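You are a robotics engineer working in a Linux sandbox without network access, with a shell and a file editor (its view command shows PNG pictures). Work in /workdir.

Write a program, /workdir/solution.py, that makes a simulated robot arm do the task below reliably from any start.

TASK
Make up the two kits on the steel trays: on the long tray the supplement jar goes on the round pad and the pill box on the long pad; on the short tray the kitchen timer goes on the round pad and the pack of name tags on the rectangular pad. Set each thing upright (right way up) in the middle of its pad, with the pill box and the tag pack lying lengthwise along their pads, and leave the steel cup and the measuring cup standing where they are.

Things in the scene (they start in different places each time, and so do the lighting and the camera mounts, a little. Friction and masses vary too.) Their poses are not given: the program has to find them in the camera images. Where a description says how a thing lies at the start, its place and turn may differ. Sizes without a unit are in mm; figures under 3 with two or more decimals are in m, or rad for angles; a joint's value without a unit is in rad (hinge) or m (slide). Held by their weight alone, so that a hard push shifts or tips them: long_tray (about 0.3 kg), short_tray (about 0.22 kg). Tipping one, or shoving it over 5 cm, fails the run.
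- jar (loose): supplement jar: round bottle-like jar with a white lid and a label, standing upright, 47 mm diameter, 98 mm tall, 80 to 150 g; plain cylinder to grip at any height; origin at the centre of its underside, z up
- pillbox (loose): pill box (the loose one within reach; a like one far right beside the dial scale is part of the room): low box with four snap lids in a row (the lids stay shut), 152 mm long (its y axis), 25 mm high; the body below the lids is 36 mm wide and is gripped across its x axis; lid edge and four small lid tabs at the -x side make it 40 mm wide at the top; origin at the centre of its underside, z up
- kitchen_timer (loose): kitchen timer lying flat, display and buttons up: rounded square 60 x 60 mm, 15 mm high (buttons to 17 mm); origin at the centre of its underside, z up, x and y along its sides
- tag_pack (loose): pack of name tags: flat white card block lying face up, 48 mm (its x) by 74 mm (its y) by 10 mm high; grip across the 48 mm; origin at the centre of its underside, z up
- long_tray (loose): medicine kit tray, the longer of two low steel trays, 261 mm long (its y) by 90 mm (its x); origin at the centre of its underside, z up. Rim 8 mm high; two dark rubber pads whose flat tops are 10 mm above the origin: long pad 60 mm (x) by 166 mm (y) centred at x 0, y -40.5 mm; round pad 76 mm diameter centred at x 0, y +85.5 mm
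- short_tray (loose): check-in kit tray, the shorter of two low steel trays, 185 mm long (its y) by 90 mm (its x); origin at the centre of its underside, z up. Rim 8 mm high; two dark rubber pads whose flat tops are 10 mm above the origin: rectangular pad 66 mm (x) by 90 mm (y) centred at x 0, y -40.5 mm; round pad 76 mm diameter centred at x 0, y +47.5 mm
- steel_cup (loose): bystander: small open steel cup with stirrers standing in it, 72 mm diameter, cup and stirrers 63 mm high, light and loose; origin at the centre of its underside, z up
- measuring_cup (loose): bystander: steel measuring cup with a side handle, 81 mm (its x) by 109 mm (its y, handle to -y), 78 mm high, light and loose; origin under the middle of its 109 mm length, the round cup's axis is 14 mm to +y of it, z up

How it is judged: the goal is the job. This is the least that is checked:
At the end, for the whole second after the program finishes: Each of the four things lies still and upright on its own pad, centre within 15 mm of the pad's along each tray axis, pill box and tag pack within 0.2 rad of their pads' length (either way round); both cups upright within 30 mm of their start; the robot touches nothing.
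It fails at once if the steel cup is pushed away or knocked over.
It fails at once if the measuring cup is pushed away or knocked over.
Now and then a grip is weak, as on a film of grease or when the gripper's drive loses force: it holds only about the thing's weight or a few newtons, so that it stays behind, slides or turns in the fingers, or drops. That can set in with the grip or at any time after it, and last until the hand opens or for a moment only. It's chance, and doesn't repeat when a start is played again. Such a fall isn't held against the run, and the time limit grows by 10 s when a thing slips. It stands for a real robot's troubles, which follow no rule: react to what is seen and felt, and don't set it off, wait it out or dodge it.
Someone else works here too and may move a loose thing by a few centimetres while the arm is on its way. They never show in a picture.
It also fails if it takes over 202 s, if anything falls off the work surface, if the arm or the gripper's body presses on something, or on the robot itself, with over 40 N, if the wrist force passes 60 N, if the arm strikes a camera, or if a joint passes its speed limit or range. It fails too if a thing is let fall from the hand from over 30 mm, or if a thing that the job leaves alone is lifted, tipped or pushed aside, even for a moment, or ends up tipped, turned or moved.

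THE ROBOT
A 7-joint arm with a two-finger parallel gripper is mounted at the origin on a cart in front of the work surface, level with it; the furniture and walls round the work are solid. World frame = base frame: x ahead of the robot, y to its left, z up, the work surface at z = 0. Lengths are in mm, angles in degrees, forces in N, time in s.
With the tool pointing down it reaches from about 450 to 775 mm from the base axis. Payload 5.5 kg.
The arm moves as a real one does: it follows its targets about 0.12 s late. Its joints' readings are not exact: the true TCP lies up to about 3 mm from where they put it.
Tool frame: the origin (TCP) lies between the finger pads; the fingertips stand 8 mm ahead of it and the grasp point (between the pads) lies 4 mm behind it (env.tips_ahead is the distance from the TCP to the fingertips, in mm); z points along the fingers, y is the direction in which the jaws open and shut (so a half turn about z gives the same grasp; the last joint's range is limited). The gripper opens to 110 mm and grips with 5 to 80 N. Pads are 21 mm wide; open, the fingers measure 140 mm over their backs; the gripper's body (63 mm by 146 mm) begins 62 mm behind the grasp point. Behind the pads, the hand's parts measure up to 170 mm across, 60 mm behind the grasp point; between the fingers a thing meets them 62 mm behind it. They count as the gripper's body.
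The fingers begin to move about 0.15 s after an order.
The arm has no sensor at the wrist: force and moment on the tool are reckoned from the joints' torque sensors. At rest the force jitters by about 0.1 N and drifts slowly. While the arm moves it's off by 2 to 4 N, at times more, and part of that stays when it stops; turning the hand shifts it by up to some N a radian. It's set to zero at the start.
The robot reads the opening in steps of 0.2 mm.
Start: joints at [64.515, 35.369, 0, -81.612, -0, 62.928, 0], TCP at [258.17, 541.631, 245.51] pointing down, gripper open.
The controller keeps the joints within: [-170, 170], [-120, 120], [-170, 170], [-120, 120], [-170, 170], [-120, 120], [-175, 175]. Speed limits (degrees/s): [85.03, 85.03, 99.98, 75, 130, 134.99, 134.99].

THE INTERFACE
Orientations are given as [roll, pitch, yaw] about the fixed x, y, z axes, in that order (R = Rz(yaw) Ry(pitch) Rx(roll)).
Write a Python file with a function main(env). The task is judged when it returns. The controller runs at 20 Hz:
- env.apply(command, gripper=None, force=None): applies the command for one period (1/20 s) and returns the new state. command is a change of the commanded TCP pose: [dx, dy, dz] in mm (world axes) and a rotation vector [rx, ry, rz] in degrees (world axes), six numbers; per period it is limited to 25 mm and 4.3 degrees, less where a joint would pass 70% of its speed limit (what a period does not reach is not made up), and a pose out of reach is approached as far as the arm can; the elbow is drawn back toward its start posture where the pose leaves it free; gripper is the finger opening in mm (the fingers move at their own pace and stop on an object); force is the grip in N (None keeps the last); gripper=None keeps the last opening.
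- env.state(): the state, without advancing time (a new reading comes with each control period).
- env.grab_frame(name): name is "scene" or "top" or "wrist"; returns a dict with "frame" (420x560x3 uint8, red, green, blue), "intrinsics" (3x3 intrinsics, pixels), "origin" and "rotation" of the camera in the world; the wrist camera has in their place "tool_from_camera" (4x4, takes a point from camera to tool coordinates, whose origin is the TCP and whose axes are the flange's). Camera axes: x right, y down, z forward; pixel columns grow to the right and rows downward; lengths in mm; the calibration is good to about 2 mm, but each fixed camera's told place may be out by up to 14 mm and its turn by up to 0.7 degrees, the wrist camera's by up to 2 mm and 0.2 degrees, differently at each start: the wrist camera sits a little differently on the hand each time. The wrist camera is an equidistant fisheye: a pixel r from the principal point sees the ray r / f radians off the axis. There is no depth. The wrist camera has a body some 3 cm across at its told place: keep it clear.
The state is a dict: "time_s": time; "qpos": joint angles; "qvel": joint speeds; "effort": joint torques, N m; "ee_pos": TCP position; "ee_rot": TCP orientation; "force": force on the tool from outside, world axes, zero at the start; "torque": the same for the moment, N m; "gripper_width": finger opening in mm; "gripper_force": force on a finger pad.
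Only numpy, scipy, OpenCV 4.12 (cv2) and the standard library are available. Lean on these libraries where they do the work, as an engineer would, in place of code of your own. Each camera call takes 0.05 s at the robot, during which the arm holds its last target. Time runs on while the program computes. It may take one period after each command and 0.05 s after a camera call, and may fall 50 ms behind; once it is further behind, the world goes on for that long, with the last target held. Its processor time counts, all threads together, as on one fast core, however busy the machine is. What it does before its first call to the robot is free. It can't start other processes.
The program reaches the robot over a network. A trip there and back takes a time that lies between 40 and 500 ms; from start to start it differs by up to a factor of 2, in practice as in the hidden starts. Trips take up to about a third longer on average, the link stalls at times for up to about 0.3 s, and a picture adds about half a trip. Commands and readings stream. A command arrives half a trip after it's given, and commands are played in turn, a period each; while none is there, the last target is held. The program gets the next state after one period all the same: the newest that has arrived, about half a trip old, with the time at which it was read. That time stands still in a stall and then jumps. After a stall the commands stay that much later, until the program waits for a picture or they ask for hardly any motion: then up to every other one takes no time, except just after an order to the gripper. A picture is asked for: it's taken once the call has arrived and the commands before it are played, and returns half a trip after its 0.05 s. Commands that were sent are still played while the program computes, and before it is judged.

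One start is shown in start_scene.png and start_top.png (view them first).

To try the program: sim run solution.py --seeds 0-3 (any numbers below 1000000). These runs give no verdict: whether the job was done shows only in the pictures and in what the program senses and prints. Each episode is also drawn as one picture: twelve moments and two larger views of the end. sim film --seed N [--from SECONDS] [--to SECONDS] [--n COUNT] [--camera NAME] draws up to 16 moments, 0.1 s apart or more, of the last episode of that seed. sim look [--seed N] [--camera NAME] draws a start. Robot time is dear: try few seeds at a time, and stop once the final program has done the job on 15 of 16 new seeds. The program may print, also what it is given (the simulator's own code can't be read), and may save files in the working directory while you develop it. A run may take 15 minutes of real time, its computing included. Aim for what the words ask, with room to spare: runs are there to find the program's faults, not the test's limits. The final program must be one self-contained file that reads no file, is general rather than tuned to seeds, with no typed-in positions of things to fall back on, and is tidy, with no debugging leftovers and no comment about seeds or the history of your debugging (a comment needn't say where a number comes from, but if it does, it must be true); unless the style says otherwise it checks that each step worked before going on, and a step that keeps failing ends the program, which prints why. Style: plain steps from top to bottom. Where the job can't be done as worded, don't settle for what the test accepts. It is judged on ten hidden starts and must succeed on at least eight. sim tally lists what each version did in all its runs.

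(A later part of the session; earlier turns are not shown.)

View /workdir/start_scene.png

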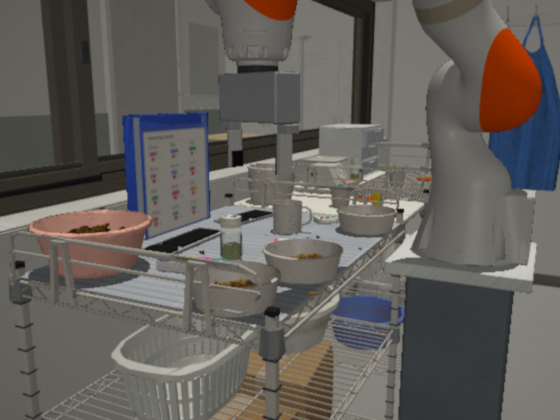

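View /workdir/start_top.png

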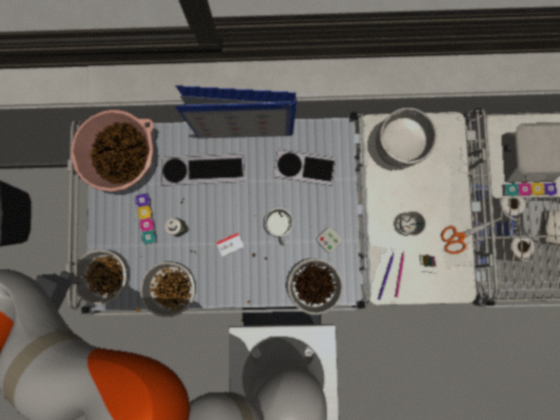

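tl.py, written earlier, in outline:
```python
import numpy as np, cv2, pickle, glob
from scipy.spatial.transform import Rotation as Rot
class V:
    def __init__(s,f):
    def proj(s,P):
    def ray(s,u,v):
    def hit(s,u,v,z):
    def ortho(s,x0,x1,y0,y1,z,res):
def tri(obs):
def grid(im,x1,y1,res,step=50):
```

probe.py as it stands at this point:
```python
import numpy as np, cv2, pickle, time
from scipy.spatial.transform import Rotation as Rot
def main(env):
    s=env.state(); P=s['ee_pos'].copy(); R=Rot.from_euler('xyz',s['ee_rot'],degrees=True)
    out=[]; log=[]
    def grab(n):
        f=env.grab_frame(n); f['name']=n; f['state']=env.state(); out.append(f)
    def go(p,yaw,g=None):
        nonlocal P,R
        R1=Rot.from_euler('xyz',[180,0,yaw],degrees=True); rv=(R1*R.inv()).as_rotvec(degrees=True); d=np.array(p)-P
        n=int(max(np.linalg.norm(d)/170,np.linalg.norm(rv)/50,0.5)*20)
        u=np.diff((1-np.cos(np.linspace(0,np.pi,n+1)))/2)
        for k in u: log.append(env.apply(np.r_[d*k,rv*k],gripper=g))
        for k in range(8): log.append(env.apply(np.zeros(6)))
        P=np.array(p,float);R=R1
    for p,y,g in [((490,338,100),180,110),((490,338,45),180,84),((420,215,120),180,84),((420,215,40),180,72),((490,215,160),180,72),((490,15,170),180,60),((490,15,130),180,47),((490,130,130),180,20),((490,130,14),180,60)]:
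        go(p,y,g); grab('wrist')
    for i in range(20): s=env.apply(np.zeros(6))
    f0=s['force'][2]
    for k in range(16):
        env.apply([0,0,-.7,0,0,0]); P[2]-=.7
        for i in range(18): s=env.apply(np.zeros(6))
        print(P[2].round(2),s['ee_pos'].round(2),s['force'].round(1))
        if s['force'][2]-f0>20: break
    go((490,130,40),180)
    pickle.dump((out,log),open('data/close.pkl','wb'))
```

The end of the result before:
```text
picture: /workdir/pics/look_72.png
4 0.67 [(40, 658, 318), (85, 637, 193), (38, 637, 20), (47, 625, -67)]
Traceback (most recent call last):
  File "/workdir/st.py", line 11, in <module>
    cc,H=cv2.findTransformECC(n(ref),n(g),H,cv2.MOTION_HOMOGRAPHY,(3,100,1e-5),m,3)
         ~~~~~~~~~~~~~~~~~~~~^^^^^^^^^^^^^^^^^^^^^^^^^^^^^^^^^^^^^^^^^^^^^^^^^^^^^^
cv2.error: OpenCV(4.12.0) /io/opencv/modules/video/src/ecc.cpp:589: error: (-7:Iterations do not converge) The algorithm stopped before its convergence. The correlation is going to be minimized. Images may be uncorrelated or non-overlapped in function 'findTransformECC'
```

```bash
cd /workdir; cat > st.py <<'E'
from tl import *
out,log=pickle.load(open(glob.glob('data/survey*')[0],'rb'))
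v=V(out[0]); ref=cv2.cvtColor(v.img,cv2.COLOR_RGB2GRAY)
def n(g):
    g=np.log(g.astype(np.float32)+10); return cv2.GaussianBlur(g,(0,0),1.)-cv2.GaussianBlur(g,(0,0),4)
A=n(ref)
pts=[v.proj([x,y,0]).round().astype(int) for x,y in [(650,500),(250,-108),(246,342),(288,548),(380,-530),(280,-340),(740,-245),(210,-245),(740,-600),(720,-30)]]
mx=[]
for s in range(4,71):
    g=cv2.imread(f'pics/look_{s+2}.png',0); B=n(g); q=[]
    for u,w in pts:
        r=cv2.matchTemplate(B[w-42:w+43,u-42:u+43],A[w-20:w+21,u-20:u+21],cv2.TM_CCOEFF_NORMED); l=cv2.minMaxLoc(r)[3]; q.append((u+l[0]-22,w+l[1]-22))
    H,inl=cv2.estimateAffine2D(np.float32(q),np.float32(pts),ransacReprojThreshold=1.5)
    v.img=cv2.warpAffine(g,H,(560,420))
    o=v.ortho(480,700,-260,370,10,1)
    t=np.percentile(o,8)*.7+np.percentile(o,60)*.3
    b=cv2.morphologyEx((o<t).astype(np.uint8),cv2.MORPH_OPEN,cv2.getStructuringElement(2,(41,41)))
    N,L,S,C=cv2.connectedComponentsWithStats(b)
    print(s,inl.sum(),[(int(S[i,4]/100),round(700-C[i,1]+18),round(370-C[i,0])) for i in np.argsort(C[1:,0])+1])
E
python3 st.py
```

```text
4 9 [(40, 656, 319), (85, 634, 193), (38, 634, 20), (47, 622, -68)]
5 9 [(38, 607, 266), (48, 591, 179), (38, 645, 6), (84, 634, -120)]
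6 9 [(39, 630, 319), (85, 624, 193), (38, 606, -1), (48, 600, -90)]
7 7 [(39, 563, 292), (49, 574, 203), (39, 621, 69), (85, 606, -56)]
8 8 [(38, 625, 297), (83, 639, 171), (37, 589, -5), (46, 584, -93)]
9 8 [(40, 628, 241), (52, 644, 154), (40, 621, 44), (86, 634, -80)]
10 7 [(40, 632, 272), (87, 614, 147), (39, 618, -30), (50, 630, -118)]
11 10 [(37, 643, 224), (86, 621, 100), (40, 592, -50), (50, 579, -137)]
12 8 [(37, 607, 287), (46, 593, 200), (36, 623, 53), (81, 606, -73)]
13 6 [(39, 643, 315), (50, 626, 228), (38, 582, 51), (84, 570, -76)]
14 10 [(39, 590, 296), (49, 598, 209), (38, 562, 56), (85, 580, -69)]
15 7 [(38, 646, 252), (84, 624, 127), (38, 623, -77), (49, 619, -166)]
16 7 [(38, 602, 186), (46, 614, 99), (37, 597, -40), (84, 590, -166)]
17 8 [(40, 621, 285), (85, 615, 160), (38, 595, -2), (48, 599, -89)]
18 8 [(38, 579, 215), (47, 582, 127), (38, 611, -5), (85, 591, -130)]
19 9 [(39, 570, 273), (48, 572, 185), (39, 626, -5), (86, 604, -131)]
20 6 [(40, 575, 197), (50, 592, 111), (39, 644, -43), (85, 645, -166)]
21 9 [(41, 631, 297), (88, 610, 172), (40, 642, -26), (51, 628, -113)]
22 7 [(38, 631, 254), (47, 643, 166), (37, 636, 60), (84, 644, -67)]
23 8 [(43, 640, 249), (87, 620, 123), (42, 655, -56), (53, 645, -144)]
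24 7 [(38, 571, 272), (47, 557, 185), (41, 645, 7), (86, 645, -122)]
25 8 [(140, 582, 129), (41, 551, -72), (46, 560, -160)]
26 7 [(39, 616, 311), (86, 626, 186), (38, 639, 29), (47, 628, -58)]
27 7 [(39, 600, 259), (48, 589, 171), (38, 649, 49), (86, 641, -78)]
28 9 [(40, 641, 264), (84, 617, 141), (37, 558, -62), (47, 573, -149)]
29 10 [(37, 655, 274), (83, 643, 149), (37, 570, -65), (47, 565, -153)]
30 7 [(39, 601, 258), (86, 606, 131), (39, 624, -37), (50, 611, -125)]
31 6 [(37, 590, 284), (46, 579, 196), (37, 618, 26), (83, 616, -100)]
32 8 [(39, 638, 291), (48, 644, 202), (38, 606, 73), (84, 597, -53)]
33 7 [(39, 638, 248), (49, 640, 160), (39, 572, 32), (87, 560, -95)]
34 7 [(39, 615, 266), (86, 622, 141), (38, 603, -33), (49, 617, -120)]
35 8 [(40, 572, 240), (49, 586, 153), (40, 637, 10), (88, 659, -114)]
36 7 [(39, 657, 306), (91, 655, 181), (38, 613, 14), (47, 626, -73)]
37 9 [(39, 603, 296), (49, 587, 208), (39, 589, 61), (86, 599, -64)]
38 9 [(39, 592, 265), (85, 599, 140), (39, 578, -26), (49, 578, -114)]
39 7 [(38, 642, 302), (46, 633, 215), (37, 629, 75), (83, 621, -52)]
40 7 [(38, 635, 267), (48, 630, 179), (38, 611, 35), (84, 589, -90)]
41 8 [(39, 589, 317), (83, 605, 193), (36, 650, -24), (47, 653, -111)]
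42 9 [(40, 620, 284), (94, 632, 158), (38, 594, 9), (48, 604, -79)]
43 7 [(40, 592, 252), (87, 609, 127), (39, 589, -86), (50, 581, -174)]
44 8 [(44, 586, 259), (94, 610, 136), (40, 607, -11), (47, 600, -100)]
45 9 [(38, 602, 282), (85, 619, 154), (41, 654, -22), (49, 656, -108)]
46 7 [(39, 588, 286), (85, 594, 160), (38, 630, -57), (48, 640, -145)]
47 7 [(37, 587, 322), (81, 568, 199), (37, 630, 11), (46, 642, -76)]
48 10 [(41, 610, 227), (90, 620, 100), (38, 617, -56), (47, 618, -144)]
49 8 [(40, 610, 304), (87, 616, 178), (39, 614, -3), (49, 632, -90)]
50 9 [(39, 606, 280), (84, 630, 156), (38, 609, -37), (48, 611, -125)]
51 8 [(40, 645, 299), (50, 653, 210), (39, 625, 54), (86, 611, -72)]
52 8 [(40, 575, 204), (50, 558, 118), (39, 592, -3), (85, 568, -126)]
53 7 [(37, 544, 240), (46, 551, 153), (37, 640, 17), (84, 662, -107)]
54 8 [(39, 608, 278), (48, 594, 191), (38, 633, 49), (82, 636, -77)]
55 7 [(38, 629, 259), (50, 647, 170), (36, 624, 11), (82, 609, -115)]
56 8 [(44, 638, 260), (96, 649, 135), (40, 639, -34), (49, 634, -122)]
57 8 [(38, 591, 255), (84, 584, 130), (38, 625, -51), (48, 633, -139)]
58 7 [(41, 651, 301), (50, 638, 212), (40, 609, 21), (87, 594, -105)]
59 6 [(38, 602, 257), (48, 619, 170), (39, 614, 33), (88, 609, -95)]
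60 7 [(41, 593, 270), (50, 610, 185), (41, 627, 42), (92, 653, -80)]
61 7 [(37, 568, 204), (46, 584, 118), (37, 561, -6), (82, 572, -133)]
62 7 [(38, 613, 250), (46, 626, 163), (37, 614, 10), (84, 603, -117)]
63 8 [(40, 570, 239), (50, 562, 151), (40, 611, -10), (88, 611, -137)]
64 8 [(38, 639, 288), (46, 643, 201), (37, 639, 45), (83, 630, -81)]
65 6 [(39, 646, 296), (49, 630, 208), (38, 585, 18), (85, 571, -108)]
66 7 [(39, 594, 216), (47, 593, 127), (38, 574, -5), (83, 580, -131)]
67 6 [(38, 602, 267), (48, 597, 179), (39, 611, 17), (85, 601, -110)]
68 8 [(39, 610, 286), (95, 617, 160), (42, 592, -19), (47, 591, -108)]
69 7 [(40, 579, 320), (87, 591, 197), (39, 614, 35), (50, 611, -53)]
70 6 [(43, 569, 235), (93, 594, 111), (41, 615, -67), (52, 598, -154)]
```

```bash
cd /workdir; cat > probe.py <<'E'
import numpy as np, cv2, pickle, time
from scipy.spatial.transform import Rotation as Rot
def main(env):
    s=env.state(); P=s['ee_pos'].copy(); R=Rot.from_euler('xyz',s['ee_rot'],degrees=True)
    out=[]; log=[]
    def grab(n):
        f=env.grab_frame(n); f['name']=n; f['state']=env.state(); out.append(f)
    def go(p,yaw,g=None):
        nonlocal P,R
        R1=Rot.from_euler('xyz',[180,0,yaw],degrees=True); rv=(R1*R.inv()).as_rotvec(degrees=True); d=np.array(p)-P
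        n=int(max(np.linalg.norm(d)/190,np.linalg.norm(rv)/50,0.5)*20)
        u=np.diff((1-np.cos(np.linspace(0,np.pi,n+1)))/2)
        for k in u: log.append(env.apply(np.r_[d*k,rv*k],gripper=g))
        for k in range(8): log.append(env.apply(np.zeros(6)))
        P=np.array(p,float);R=R1
    for p,y in [((485,350,290),180),((485,150,290),180),((485,-70,290),180),((485,-320,290),180),((600,-130,130),90)]:
        go(p,y); grab('wrist')
    pickle.dump((out,log),open('data/s2_%d.pkl'%int(time.time()*10),'wb'))
E
for s in 16 20 25 6; do sim run probe.py --seeds $s | head -1; done; python3 -c "
from tl import *
rows=[]
for p in sorted(glob.glob('data/s2_*')):
    out,log=pickle.load(open(p,'rb')); rows.append(np.hstack([f['frame'] for f in out]))
cv2.imwrite('m0.png',cv2.resize(np.vstack(rows)[...,::-1],None,fx=.72,fy=.72,interpolation=cv2.INTER_AREA))
cv2.imwrite('m1.png',cv2.resize(np.vstack([r[:,-1120:] for r in rows[:2]])[...,::-1],None,fx=1.7,fy=1.7,interpolation=cv2.INTER_CUBIC))
"
```

View /workdir/m0.png

View /workdir/m1.png

```text
seed 16: ran (13.42 s)
seed 20: ran (14.57 s)
seed 25: ran (14.2 s)
seed 6: ran (14.41 s)
```

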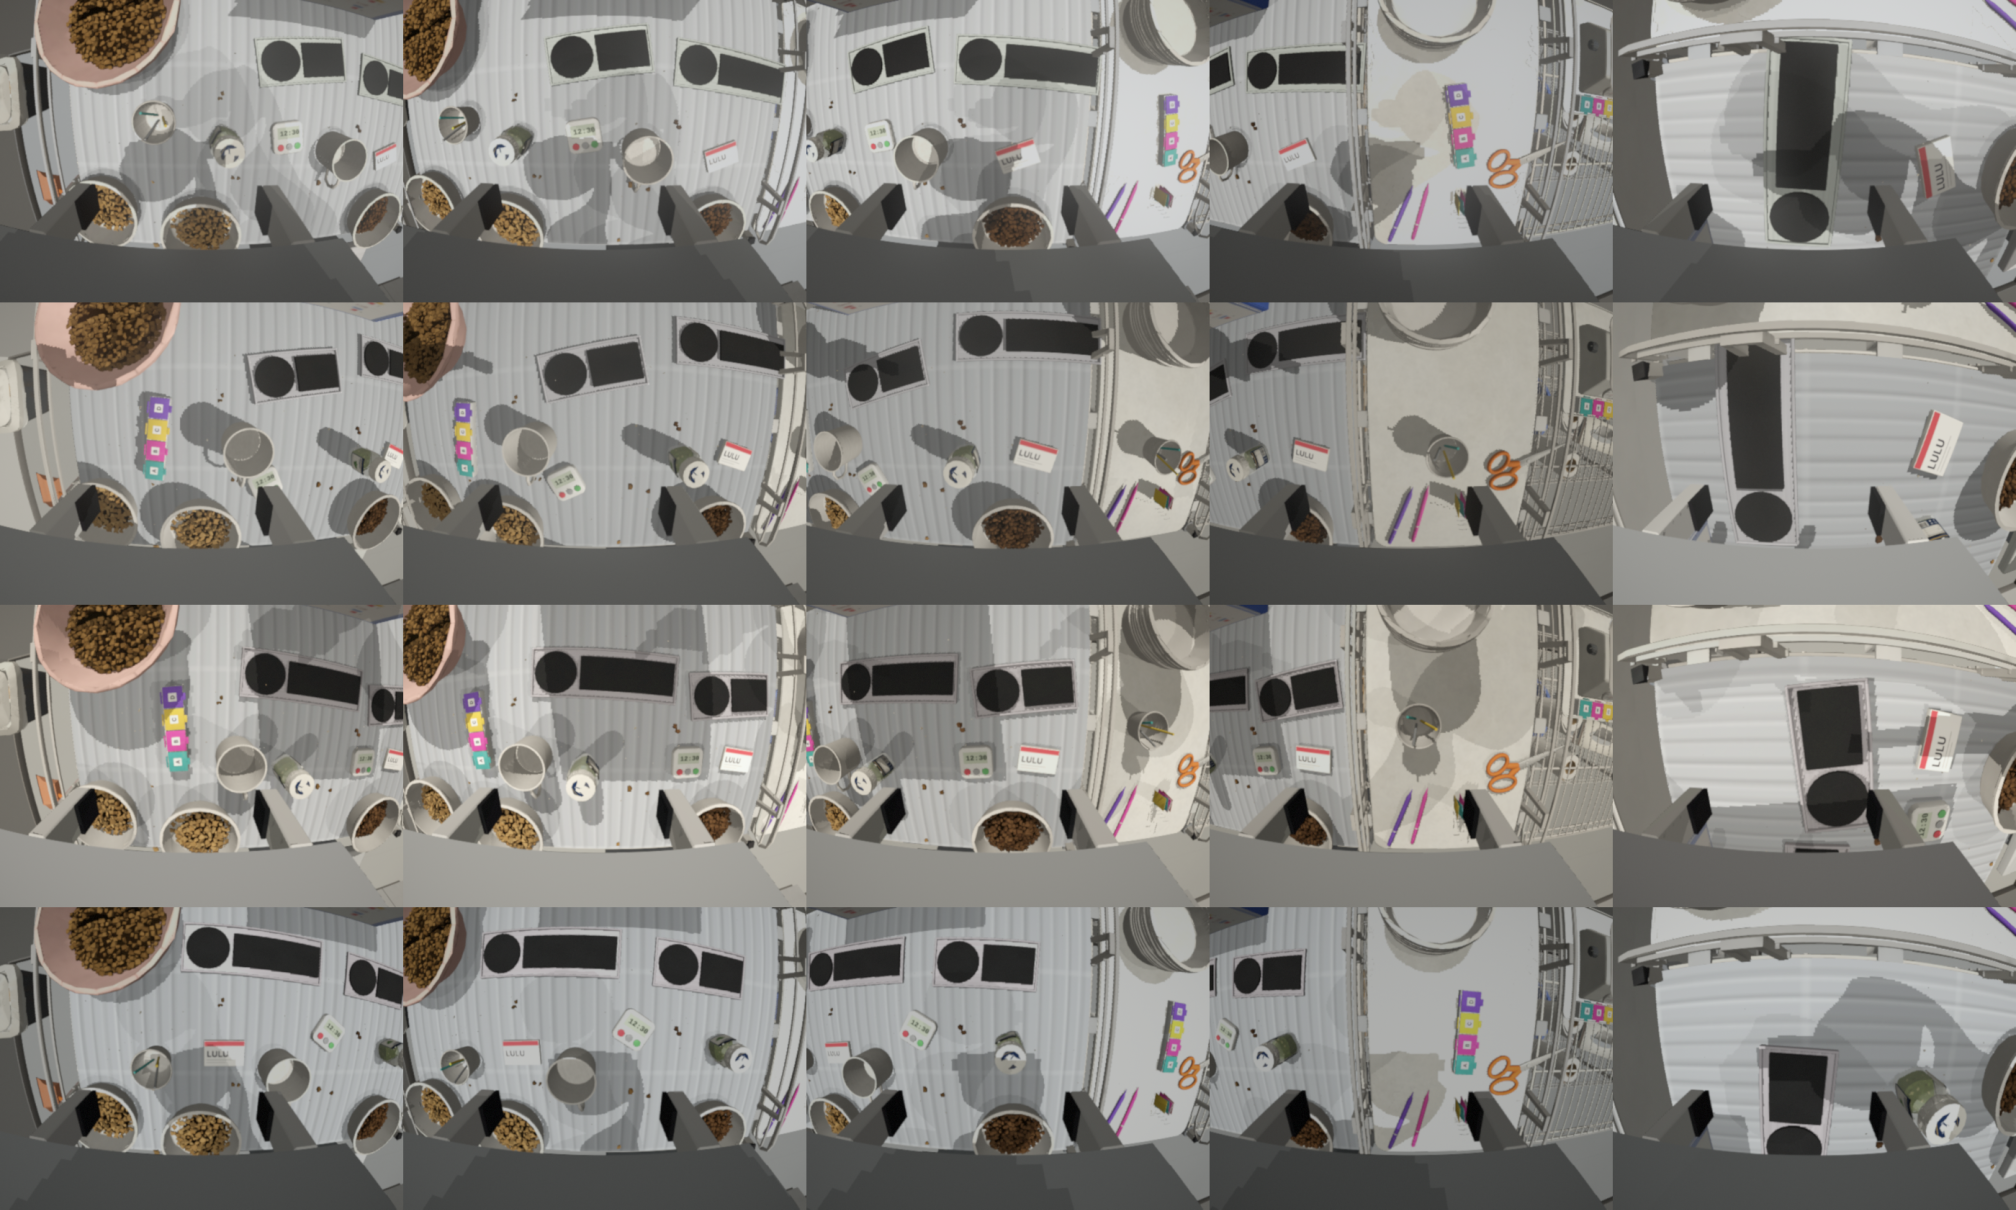

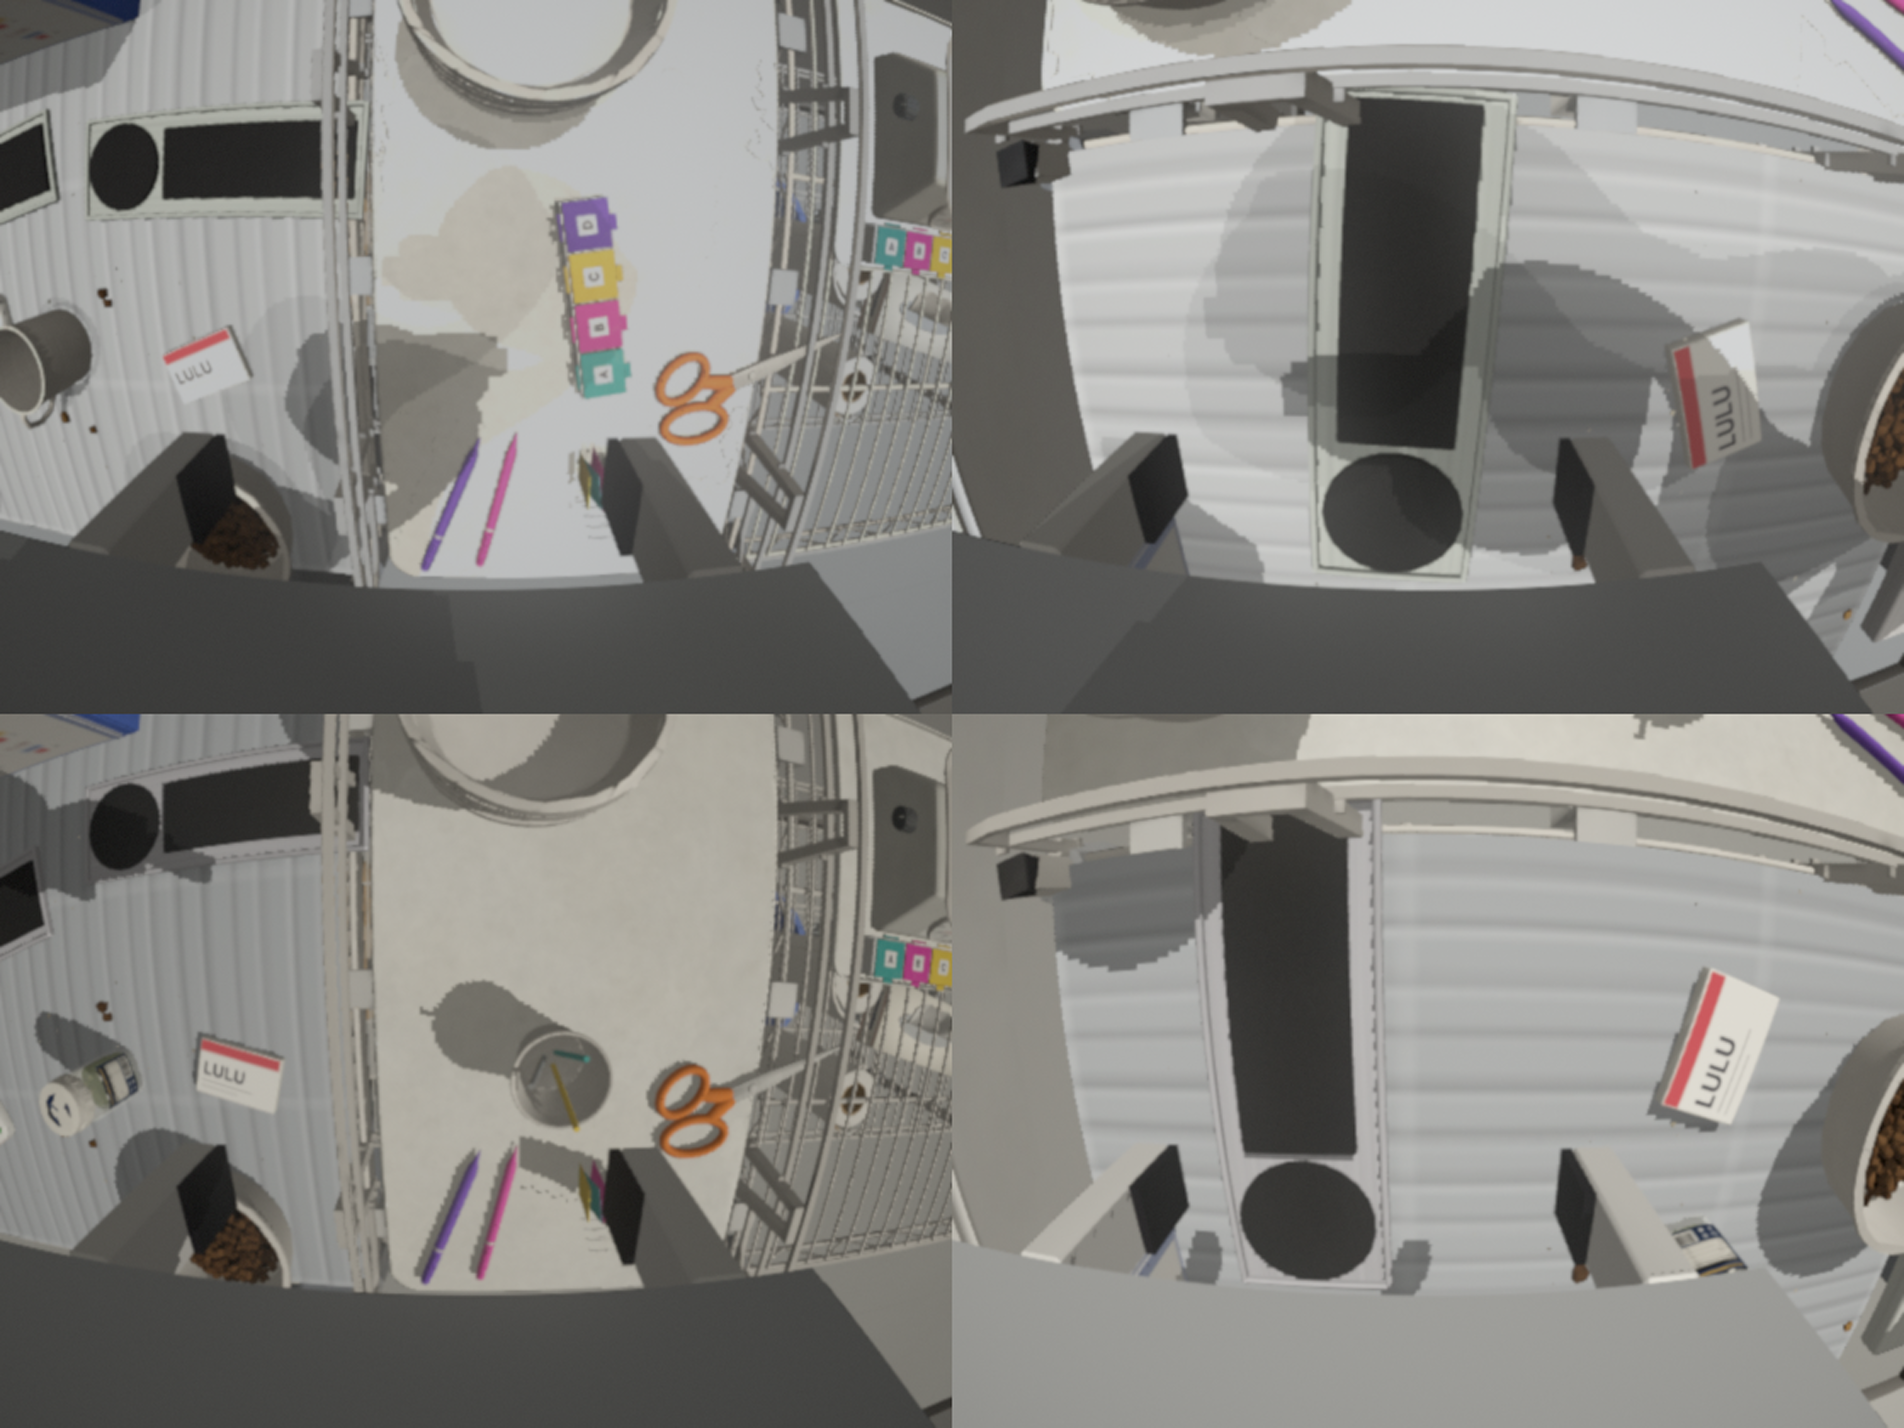

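```bash
cd /workdir; cat > p1.py <<'E'
"""Make up the medicine kit and the check-in kit on their trays.

Everything is found with the wrist camera: a picture is matched against a drawing of each
thing's top face (the cups: against their rims). The hand always points down, so a pose,
of the hand or of a thing, is [x, y, z, yaw] in mm and degrees; a thing's z is its underside.
"""
from dataclasses import dataclass

import cv2
import numpy as np
from scipy import fft, ndimage, optimize
from scipy.spatial.transform import Rotation

cv2.setNumThreads(1)


class Failed(Exception):
    """The job cannot go on."""


# ---------------------------------------------------------------- geometry

def wrap(angle, period=360.0):
    return (angle + period / 2) % period - period / 2


def to_world(pose, points):
    """Points (..., 3) in the frame of a pose (..., 4), in world coordinates."""
    pose, points = np.asarray(pose, float), np.asarray(points, float)
    c, s = np.cos(np.radians(pose[..., 3])), np.sin(np.radians(pose[..., 3]))
    x, y, z = points[..., 0], points[..., 1], points[..., 2]
    return np.stack([pose[..., 0] + c * x - s * y, pose[..., 1] + s * x + c * y, pose[..., 2] + z], -1)


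def compose(pose, local):
    return np.append(to_world(pose, local[:3]), pose[3] + local[3])


def relative(pose, other):
    """The pose `other` in the frame of `pose`."""
    return np.append(to_world([0, 0, 0, -pose[3]], other[:3] - pose[:3]), wrap(other[3] - pose[3]))


def grid(x0, x1, y0, y1, z, spacing):
    xs = np.linspace(x0, x1, int(np.ceil(abs(x1 - x0) / spacing)) + 1)
    ys = np.linspace(y0, y1, int(np.ceil(abs(y1 - y0) / spacing)) + 1)
    return np.stack(np.meshgrid(xs, ys, [z]), -1).reshape(-1, 3)


def rect(x0, x1, y0, y1):
    return np.array([(x0, y0), (x1, y0), (x1, y1), (x0, y1)], float)


def disc(x, y, radius, corners=40):
    angles = np.linspace(0, 2 * np.pi, corners, endpoint=False)
    return np.c_[x + radius * np.cos(angles), y + radius * np.sin(angles)]


def prism(outline, *heights):
    return np.vstack([np.c_[outline, np.full(len(outline), z)] for z in heights])


# ---------------------------------------------------------------- what the things look like

def colour_features(rgb):
    """Log brightness and two log colour ratios: a change of light mostly adds a constant."""
    r, g, b = np.moveaxis(np.log(rgb.astype(np.float32) + 15), -1, 0)
    return np.dstack([(r + g + b) / 3, r - g, (r + g) / 2 - b])


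class Face:
    """A drawing of a top face at height z, made of (colour, polygon) patches on a plain ground.

    `step` is the grain of the search in mm; `weights` weigh brightness and the colour ratios.
    """
    PX = 4          # drawing pixels per mm
    MARGIN = 5      # the surroundings are taken to be colourless this far out

    def __init__(self, z, step, weights, outline, ground, patches):
        self.z, self.step, self.weights = z, step, np.float32(weights)
        self.radius = np.linalg.norm(outline, axis=1).max()
        self.centre = int((self.radius + 2 * self.MARGIN) * self.PX)
        size = 2 * self.centre + 1
        drawing = np.full((size, size, 3), ground, np.uint8)
        for colour, polygon in patches:
            self.paint(drawing, polygon, colour)
        inside = self.paint(np.zeros((size, size), np.uint8), outline, 1)
        self.features = ndimage.gaussian_filter(
            colour_features(drawing) * self.weights, [0.35 * step * self.PX] * 2 + [0])
        self.support = np.float32(ndimage.distance_transform_edt(inside) > 1.5 * self.PX)

        near = ndimage.distance_transform_edt(1 - inside) <= self.MARGIN * self.PX
        every = int(step * self.PX / 2)
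        i, j = every * np.array(np.nonzero(near[::every, ::every]))
        self.points = np.c_[(i - self.centre) / self.PX, (j - self.centre) / self.PX, np.full(len(i), z)]
        self.values = self.features[i, j]
        self.counts = np.c_[self.support[i, j], np.ones((len(i), 2))] * (self.weights > 0)

    def paint(self, canvas, polygon, colour):
        corners = (np.asarray(polygon)[:, ::-1] * self.PX + self.centre) * 16
        return cv2.fillPoly(canvas, [np.int32(corners.round())], colour, shift=4)

    def turned(self, yaw):
        """Features and support on a world-aligned grid of `step` mm."""
        half = int(self.radius / self.step) + 1
        k = self.step * self.PX
        c, s = k * np.cos(np.radians(yaw)), k * np.sin(np.radians(yaw))
        warp = np.array([[c, -s, self.centre - half * (c - s)], [s, c, self.centre - half * (s + c)]])
        return [cv2.warpAffine(layer, warp, (2 * half + 1,) * 2, flags=cv2.INTER_LINEAR | cv2.WARP_INVERSE_MAP)
                for layer in (self.features, self.support)]


@dataclass
class Kind:
    size: tuple             # x, y, height
    corner: float = 0       # corner radius seen from above
    face: Face = None

    def outline(self):
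        x, y = self.size[0] / 2, self.size[1] / 2
        return disc(0, 0, x, 16) if self.corner == x else rect(-x, x, -y, y)


WHITE, INK, RED, STEEL, RUBBER = (210, 210, 210), (70, 70, 75), (198, 80, 92), (140, 140, 140), (35, 35, 35)
LIDS = {-57: (72, 160, 155), -19: (200, 72, 155), 19: (205, 180, 70), 57: (105, 68, 165)}

KINDS = {
    "pillbox": Kind((40, 152, 25), 0, Face(
        25, 4, (0.2, 1, 1), rect(-18, 18, -76, 76), WHITE,
        [patch for y, colour in LIDS.items() for patch in (
            (colour, rect(-17, 17, y - 18.3, y + 18.3)), (colour, rect(17, 22, y - 6, y + 6)),
            (WHITE, rect(-7, 7, y - 7, y + 7)))])),
    "tag_pack": Kind((48, 74, 10), 0, Face(
        10, 2.5, (0.45, 1, 1), rect(-24, 24, -37, 37), WHITE,
        [(RED, rect(13.8, 22, -35.5, 35.5))]
        + [(INK, rect(-5.5, 4.7, y - 0.7, y + 0.7)) for y in (30, 21.2, 13.8, 9.8, 1.2, -6.1)]
        + [(INK, rect(-6, -4.6, y0, y1)) for y0, y1 in ((24.3, 30), (14.5, 20.5), (4.2, 9.8), (-5.4, 0.5))])),
    "kitchen_timer": Kind((60, 60, 17), 10, Face(
        16, 2.5, (0.35, 1, 1), rect(-27, 27, -27, 27), WHITE,
        [(RED, disc(-18, 17.2, 6.5)), ((165, 165, 165), disc(-18, 0, 6.5)), ((112, 182, 118), disc(-18, -17.2, 6.5)),
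         ((175, 185, 168), rect(-1.3, 20.3, -22, 22))]
        + [((115, 122, 112), rect(5, 13.5, y - 2.8, y + 2.8)) for y in (13.3, 5.4, -10.5, -18.4)])),
    "jar": Kind((47, 47, 98), 23.5, Face(
        98, 1.6, (0.7, 1, 1), disc(0, 0, 22), WHITE,
        [((42, 54, 92), logo) for logo in (
            [(-9.3, 11.4), (-13.8, 4.4), (-13.8, -3.6), (-8.8, -11.6), (-4.3, -12.6), (4.2, -12.3), (6.7, -10.1),
             (1.7, -6.6), (-3.3, -8.6), (-7.3, -5.6), (-8.3, 1.4), (-8.3, 7.4)],
            [(3.7, 12.7), (7.7, 11.4), (12, 4.9), (3.7, 6.7)],
            rect(-8.3, -1.3, -0.5, 0.3))])),
    "long_tray": Kind((90, 261, 10), 0, Face(
        10, 4, (1, 0, 0), rect(-45, 45, -131, 131), STEEL,
        [(RUBBER, rect(-30, 30, -123.5, 42.5)), (RUBBER, disc(0, 85.5, 38))])),
    "short_tray": Kind((90, 185, 10), 0, Face(
        10, 4, (1, 0, 0), rect(-45, 45, -93, 93), STEEL,
        [(RUBBER, rect(-33, 33, -85.5, 4.5)), (RUBBER, disc(0, 47.5, 38))])),
    "steel_cup": Kind((72, 72, 63), 36),
    "measuring_cup": Kind((81, 81, 78), 40.5),
}
TRAYS = ("long_tray", "short_tray")
CUPS = ("steel_cup", "measuring_cup")


# ---------------------------------------------------------------- seeing

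class View:
    """A wrist picture, with the camera's pose and the pixels that the hand leaves free."""

    def __init__(self, shot, state):
        self.features = colour_features(shot["frame"])
        self.intrinsics = shot["intrinsics"]
        tool = Rotation.from_euler("xyz", state["ee_rot"], degrees=True).as_matrix()
        self.axes = tool @ shot["tool_from_camera"][:3, :3]
        self.origin = state["ee_pos"] + tool @ shot["tool_from_camera"][:3, 3]
        self.hand = np.append(state["ee_pos"], state["ee_rot"][2])

        self.free = np.ones(self.features.shape[:2], np.uint8)
        body_edge = self.project(to_world(self.hand, grid(-33, -33, -150, 150, 78, 10)))
        body_edge = body_edge[np.argsort(body_edge[:, 0])]
        below = [(body_edge[-1, 0], 1000), (body_edge[0, 0], 1000)]
        cv2.fillPoly(self.free, [np.int32(np.vstack([body_edge, below]))], 0)
        jaw = state["gripper_width"] / 2
        for side in (-1, 1):
            finger = prism(rect(-11, 11, side * jaw, side * (jaw + 15)), -8, 28, 64)
            self.hide(self.free, to_world(self.hand, finger))

    def project(self, points):
        ray = (points - self.origin) @ self.axes
        off_axis = np.hypot(ray[..., 0], ray[..., 1]) + 1e-9
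        scale = self.intrinsics[0, 0] * np.arctan2(off_axis, ray[..., 2]) / off_axis
        return ray[..., :2] * scale[..., None] + self.intrinsics[:2, 2]

    def hide(self, mask, points):
        hull = cv2.convexHull(np.int32(self.project(points).round()))
        cv2.fillConvexPoly(mask, hull, 0)
        cv2.polylines(mask, [hull], True, 0, 5)

    def mask_without(self, poses):
        """The pixels hidden neither by the hand nor by the given things."""
        mask = self.free.copy()
        for name, pose in poses.items():
            if pose[2] + KINDS[name].size[2] < self.origin[2] - 10:
                self.hide(mask, to_world(pose, prism(KINDS[name].outline(), 0, KINDS[name].size[2])))
        return mask

    def sample(self, image, points):
        pixels = np.float32(self.project(points))
        return cv2.remap(image, pixels.reshape(len(pixels), -1, 2), None, cv2.INTER_LINEAR)

    def blurred(self, face, z):
        mm_per_pixel = (self.origin[2] - z - face.z) / self.intrinsics[0, 0]
        return cv2.GaussianBlur(self.features * face.weights, (0, 0), 0.3 * face.step / mm_per_pixel)


def plane(area, z, step):
    x0, x1, y0, y1 = area
    return np.stack(np.meshgrid(np.arange(x0, x1, step), np.arange(y0, y1, step), [z], indexing="ij"), -1)[:, :, 0]


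def likeness(covariance, picture_variance, drawing_variance):
    """Correlation, damped where the picture has much less contrast than the drawing."""
    return covariance / np.sqrt(drawing_variance * (picture_variance + 0.05 * drawing_variance) + 1e-6)


def search(view, mask, face, area, z):
    """The best few rough poses of a face with its centre in the area: masked correlation at each yaw."""
    border = (int(face.radius / face.step) + 1) * face.step
    points = plane(np.add(area, (-border, border, -border, border)), z + face.z, face.step)
    picture, seen = view.sample(view.blurred(face, z), points), view.sample(np.float32(mask), points)
    shape = [fft.next_fast_len(n, real=True) for n in seen.shape]

    def spectra(values, weight):
        layers = np.dstack([np.ones_like(weight), values, (values ** 2).sum(-1)]) * weight[..., None]
        return fft.rfft2(np.moveaxis(layers, -1, 0), shape)

    p = spectra(picture, seen)
    found = []
    for yaw in np.arange(0, 360, max(10, 1.6 * np.degrees(face.step / face.radius))):
        drawing, support = face.turned(yaw)
        d = spectra(drawing, support).conj()
        sums = fft.irfft2(np.concatenate([p * d[0], p[0] * d[1:], [(p[1:4] * d[1:4]).sum(0)]]), shape)
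        sums = sums[:, :seen.shape[0] - len(support) + 1, :seen.shape[1] - len(support) + 1]
        count, p_sum, p_square, d_sum, d_square, product = sums[0], sums[1:4], sums[4], sums[5:8], sums[8], sums[9]
        count = np.maximum(count, 1)
        d_variance = np.maximum(d_square - (d_sum ** 2).sum(0) / count, 1e-3)
        p_variance = np.maximum(p_square - (p_sum ** 2).sum(0) / count, 0)
        score = likeness(product - (p_sum * d_sum).sum(0) / count, p_variance, d_variance)
        score *= np.minimum(d_variance / (drawing[support > 0.5].var(0).sum() * support.sum()), 1) ** 0.3
        i, j = np.unravel_index(score.argmax(), score.shape)
        found.append((score[i, j], np.array([area[0] + i * face.step, area[2] + j * face.step, z, yaw])))
    found.sort(key=lambda match: -match[0])
    return [pose for score, pose in found[:3] if score > 0.45]


@dataclass
class Sighting:
    pose: np.ndarray
    score: float = 0.0      # likeness of the part in view
    shown: float = 0.0      # share of the drawing's contrast that is in view

    def merit(self):
        return self.score * self.shown ** 0.15


def fit(view, mask, face, guess, free_height=False):
    """Refine a pose by least squares; with `free_height` the face's apparent size gives z too."""
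    def centred(values, counts):
        return (values - (values * counts).sum(0) / (counts.sum(0) + 1e-9)) * counts

    seen = view.sample(mask, to_world(guess, face.points))[:, 0] > 0
    points, counts = face.points[seen], face.counts[seen]
    drawing = centred(face.values[seen], counts)
    shown = (drawing ** 2).sum() / (centred(face.values, face.counts) ** 2).sum()
    if shown < 0.15:
        return Sighting(guess)
    image = view.blurred(face, guess[2])
    free = np.eye(4)[[0, 1, 2, 3] if free_height else [0, 1, 3]]

    def picture(change):
        pixels = view.project(to_world(guess + change @ free, points)).T[::-1]
        layers = [ndimage.map_coordinates(image[..., k], pixels, order=1, mode="nearest") for k in range(3)]
        return centred(np.stack(layers, -1), counts)

    def mismatch(change):
        values = picture(change)
        return (values / (np.linalg.norm(values) + 1e-9) - drawing / np.linalg.norm(drawing)).ravel()

    change = optimize.least_squares(mismatch, np.zeros(len(free)), x_scale=3, ftol=1e-3, max_nfev=15).x
    values = picture(change)
    score = likeness((values * drawing).sum(), (values ** 2).sum(), (drawing ** 2).sum())
    return Sighting(guess + change @ free, score, shown)


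def find_face(view, mask, face, area, z):
    sightings = [fit(view, mask, face, guess) for guess in search(view, mask, face, area, z)]
    return max(sightings, key=Sighting.merit, default=Sighting(None))
E
cat > t1.py <<'E'
from p1 import *
import pickle,glob,time
np.set_printoptions(precision=1,suppress=True)
for p in sorted(glob.glob('data/s2_*')):
    out,log=pickle.load(open(p,'rb')); vs=[View(f,f['state']) for f in out]
    print(p)
    for n,k in KINDS.items():
        if k.face is None: continue
        t=time.process_time(); r=[]
        for v in vs[:4]:
            y=v.origin[1]
            s=find_face(v,v.free,k.face,(340,700,y-150,y+150),0)
            r.append(s)
        dt=time.process_time()-t
        print(' ',n,round(dt,2),*[f"{s.pose} {s.score:.2f}/{s.shown:.2f}" + (f" z{fit(v,v.free,k.face,s.pose,True).pose[2]:.1f}" if s.score>.75 else '') if s.pose is not None else '-' for s,v in zip(r,vs)],sep=' | ')
out,log=pickle.load(open('data/close.pkl','rb'))
ims=[(f['frame']*(0.5+.5*View(f,f['state']).free[...,None])).astype(np.uint8) for f in out[:2]+out[6:8]]
cv2.imwrite('m0.png',np.vstack([np.hstack(ims[:2]),np.hstack(ims[2:])])[...,::-1])
E
OMP_NUM_THREADS=1 python3 t1.py
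```

View /workdir/m0.png

```text
data/s2_17992138754.pkl
  | pillbox | 0.23 | - | - | - | [ 480.5 -428.3    0.   279.8] 0.91/1.00 z-0.0
  | tag_pack | 0.41 | [630.  396.4   0.   60. ] 0.38/1.00 | - | [457.5 -96.    0.  199.9] 0.88/1.00 z-0.0 | [ 339.9 -383.6    0.    80. ] 0.66/1.00
  | kitchen_timer | 0.43 | [417.5 188.9   0.  210. ] 0.74/1.00 | [465.  168.9   0.    9.9] 0.85/1.00 z0.1 | [ 445.2 -151.2    0.   299.9] 0.58/1.00 | [ 465.  -473.6    0.   320. ] 0.49/1.00
  | jar | 0.59 | [455.2 290.2   0.  190. ] 0.64/1.00 | - | - | -
  | long_tray | 0.53 | [600.  181.4   0.   10. ] 0.50/1.00 | [616.  105.4   0.   10. ] 0.55/1.00 | [ 592.  -126.6    0.   353.3] 0.86/1.00 z-0.0 | [ 592.  -208.6    0.   180. ] 0.50/1.00
  | short_tray | 0.42 | [648.  198.1   0.  100. ] 0.50/0.86 | [609.1 141.4   0.    9.9] 0.92/1.00 z0.1 | [596.7 -86.6   0.   -0.3] 0.81/1.00 z-0.0 | [ 592.  -192.6    0.   180. ] 0.51/1.00
data/s2_17992138867.pkl
  | pillbox | 0.24 | [463.5 413.    0.  260.5] 0.90/1.00 z0.0 | - | - | -
  | tag_pack | 0.47 | [550.1 478.8   0.   10.2] 0.45/1.00 | - | [ 429.9 -138.6    0.   340.9] 0.89/1.00 z0.1 | [ 340.  -383.6    0.    80. ] 0.58/1.00
  | kitchen_timer | 0.48 | [437.6 373.9   0.  309.9] 0.48/1.00 | [375.  208.6   0.   30. ] 0.88/1.00 z-0.1 | [ 420.  -186.2    0.   260. ] 0.58/1.00 | [ 427.5 -196.     0.   279.9] 0.56/1.00
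  | jar | 0.63 | - | [424.8 -13.8   0.  230. ] 0.79/1.00 z-0.0 | [426.4 -13.    0.  230. ] 0.80/1.00 z-0.0 | -
  | long_tray | 0.46 | [580.  189.4   0.   10. ] 0.52/1.00 | [592.  117.4   0.   10. ] 0.58/1.00 | [ 648.  -126.6    0.     0. ] 0.92/1.00 z0.0 | [ 648.  -192.6    0.   180. ] 0.51/1.00
  | short_tray | 0.42 | [460.  277.4   0.  150. ] 0.53/1.00 | [588.  153.4   0.   10. ] 0.95/1.00 z-0.0 | [647.2 -90.6   0.   -0. ] 0.84/1.00 z-0.0 | [ 448.  -372.6    0.   150. ] 0.63/1.00
data/s2_17992138964.pkl
  | pillbox | 0.22 | [484.3 377.4   0.  271. ] 0.92/1.00 z-0.1 | - | - | -
  | tag_pack | 0.44 | [585.1 411.5   0.   39.9] 0.42/1.00 | - | [ 425.2 -146.1    0.   350.8] 0.91/1.00 z-0.1 | [ 340.  -381.1    0.    80. ] 0.64/1.00
  | kitchen_timer | 0.39 | [467.5 336.3   0.  320. ] 0.46/1.00 | [379.7 -18.6   0.  239.9] 0.82/0.77 z-0.0 | [422.6 -30.9   0.   -0.2] 0.91/1.00 z-0.1 | [ 457.5 -198.6    0.   349.9] 0.56/1.00
  | jar | 0.59 | - | [408.8 167.    0.  250. ] 0.80/1.00 z-0.0 | - | -
  | long_tray | 0.49 | - | [580.  129.4   0.   -0.1] 0.86/1.00 z0.0 | [568.   13.4   0.  170. ] 0.68/1.00 | -
  | short_tray | 0.43 | [584.  181.4   0.    0. ] 0.62/1.00 | [584.  169.4   0.   -0. ] 0.83/1.00 z-0.0 | [ 556.  -118.6    0.    10. ] 0.88/1.00 z-0.0 | [ 476.  -352.6    0.   100. ] 0.50/1.00
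data/s2_17992139081.pkl
  | pillbox | 0.22 | - | - | - | [ 483.2 -437.     0.   269.7] 0.91/1.00 z0.1
  | tag_pack | 0.47 | [479.9 289.    0.  180. ] 0.92/1.00 z0.1 | [445.3 280.6   0.    0. ] 0.82/1.00 z-0.0 | - | [ 339.8 -383.7    0.    80. ] 0.66/1.00
  | kitchen_timer | 0.35 | [480.  336.4   0.   90. ] 0.60/1.00 | [489.6  78.9   0.  330. ] 0.91/1.00 z0.2 | - | [ 460.  -481.1    0.   310. ] 0.43/1.00
  | jar | 0.53 | [668.  480.6   0.  140. ] 0.46/1.00 | - | [458.4 -91.4   0.  149.8] 0.74/1.00 | -
  | long_tray | 0.61 | [628.  233.4   0.   -0. ] 0.86/1.00 z-0.7 | [630.2 233.9   0.   -1. ] 0.91/1.00 z-0.0 | [604.  -86.6   0.   -0. ] 0.55/1.00 | -
  | short_tray | 0.38 | [632.  273.4   0.   -0. ] 0.82/1.00 z-0.0 | [632.  273.4   0.    0. ] 0.82/1.00 z-0.0 | [604.1 -50.6   0.   -0.1] 0.87/1.00 z-0.0 | -
```

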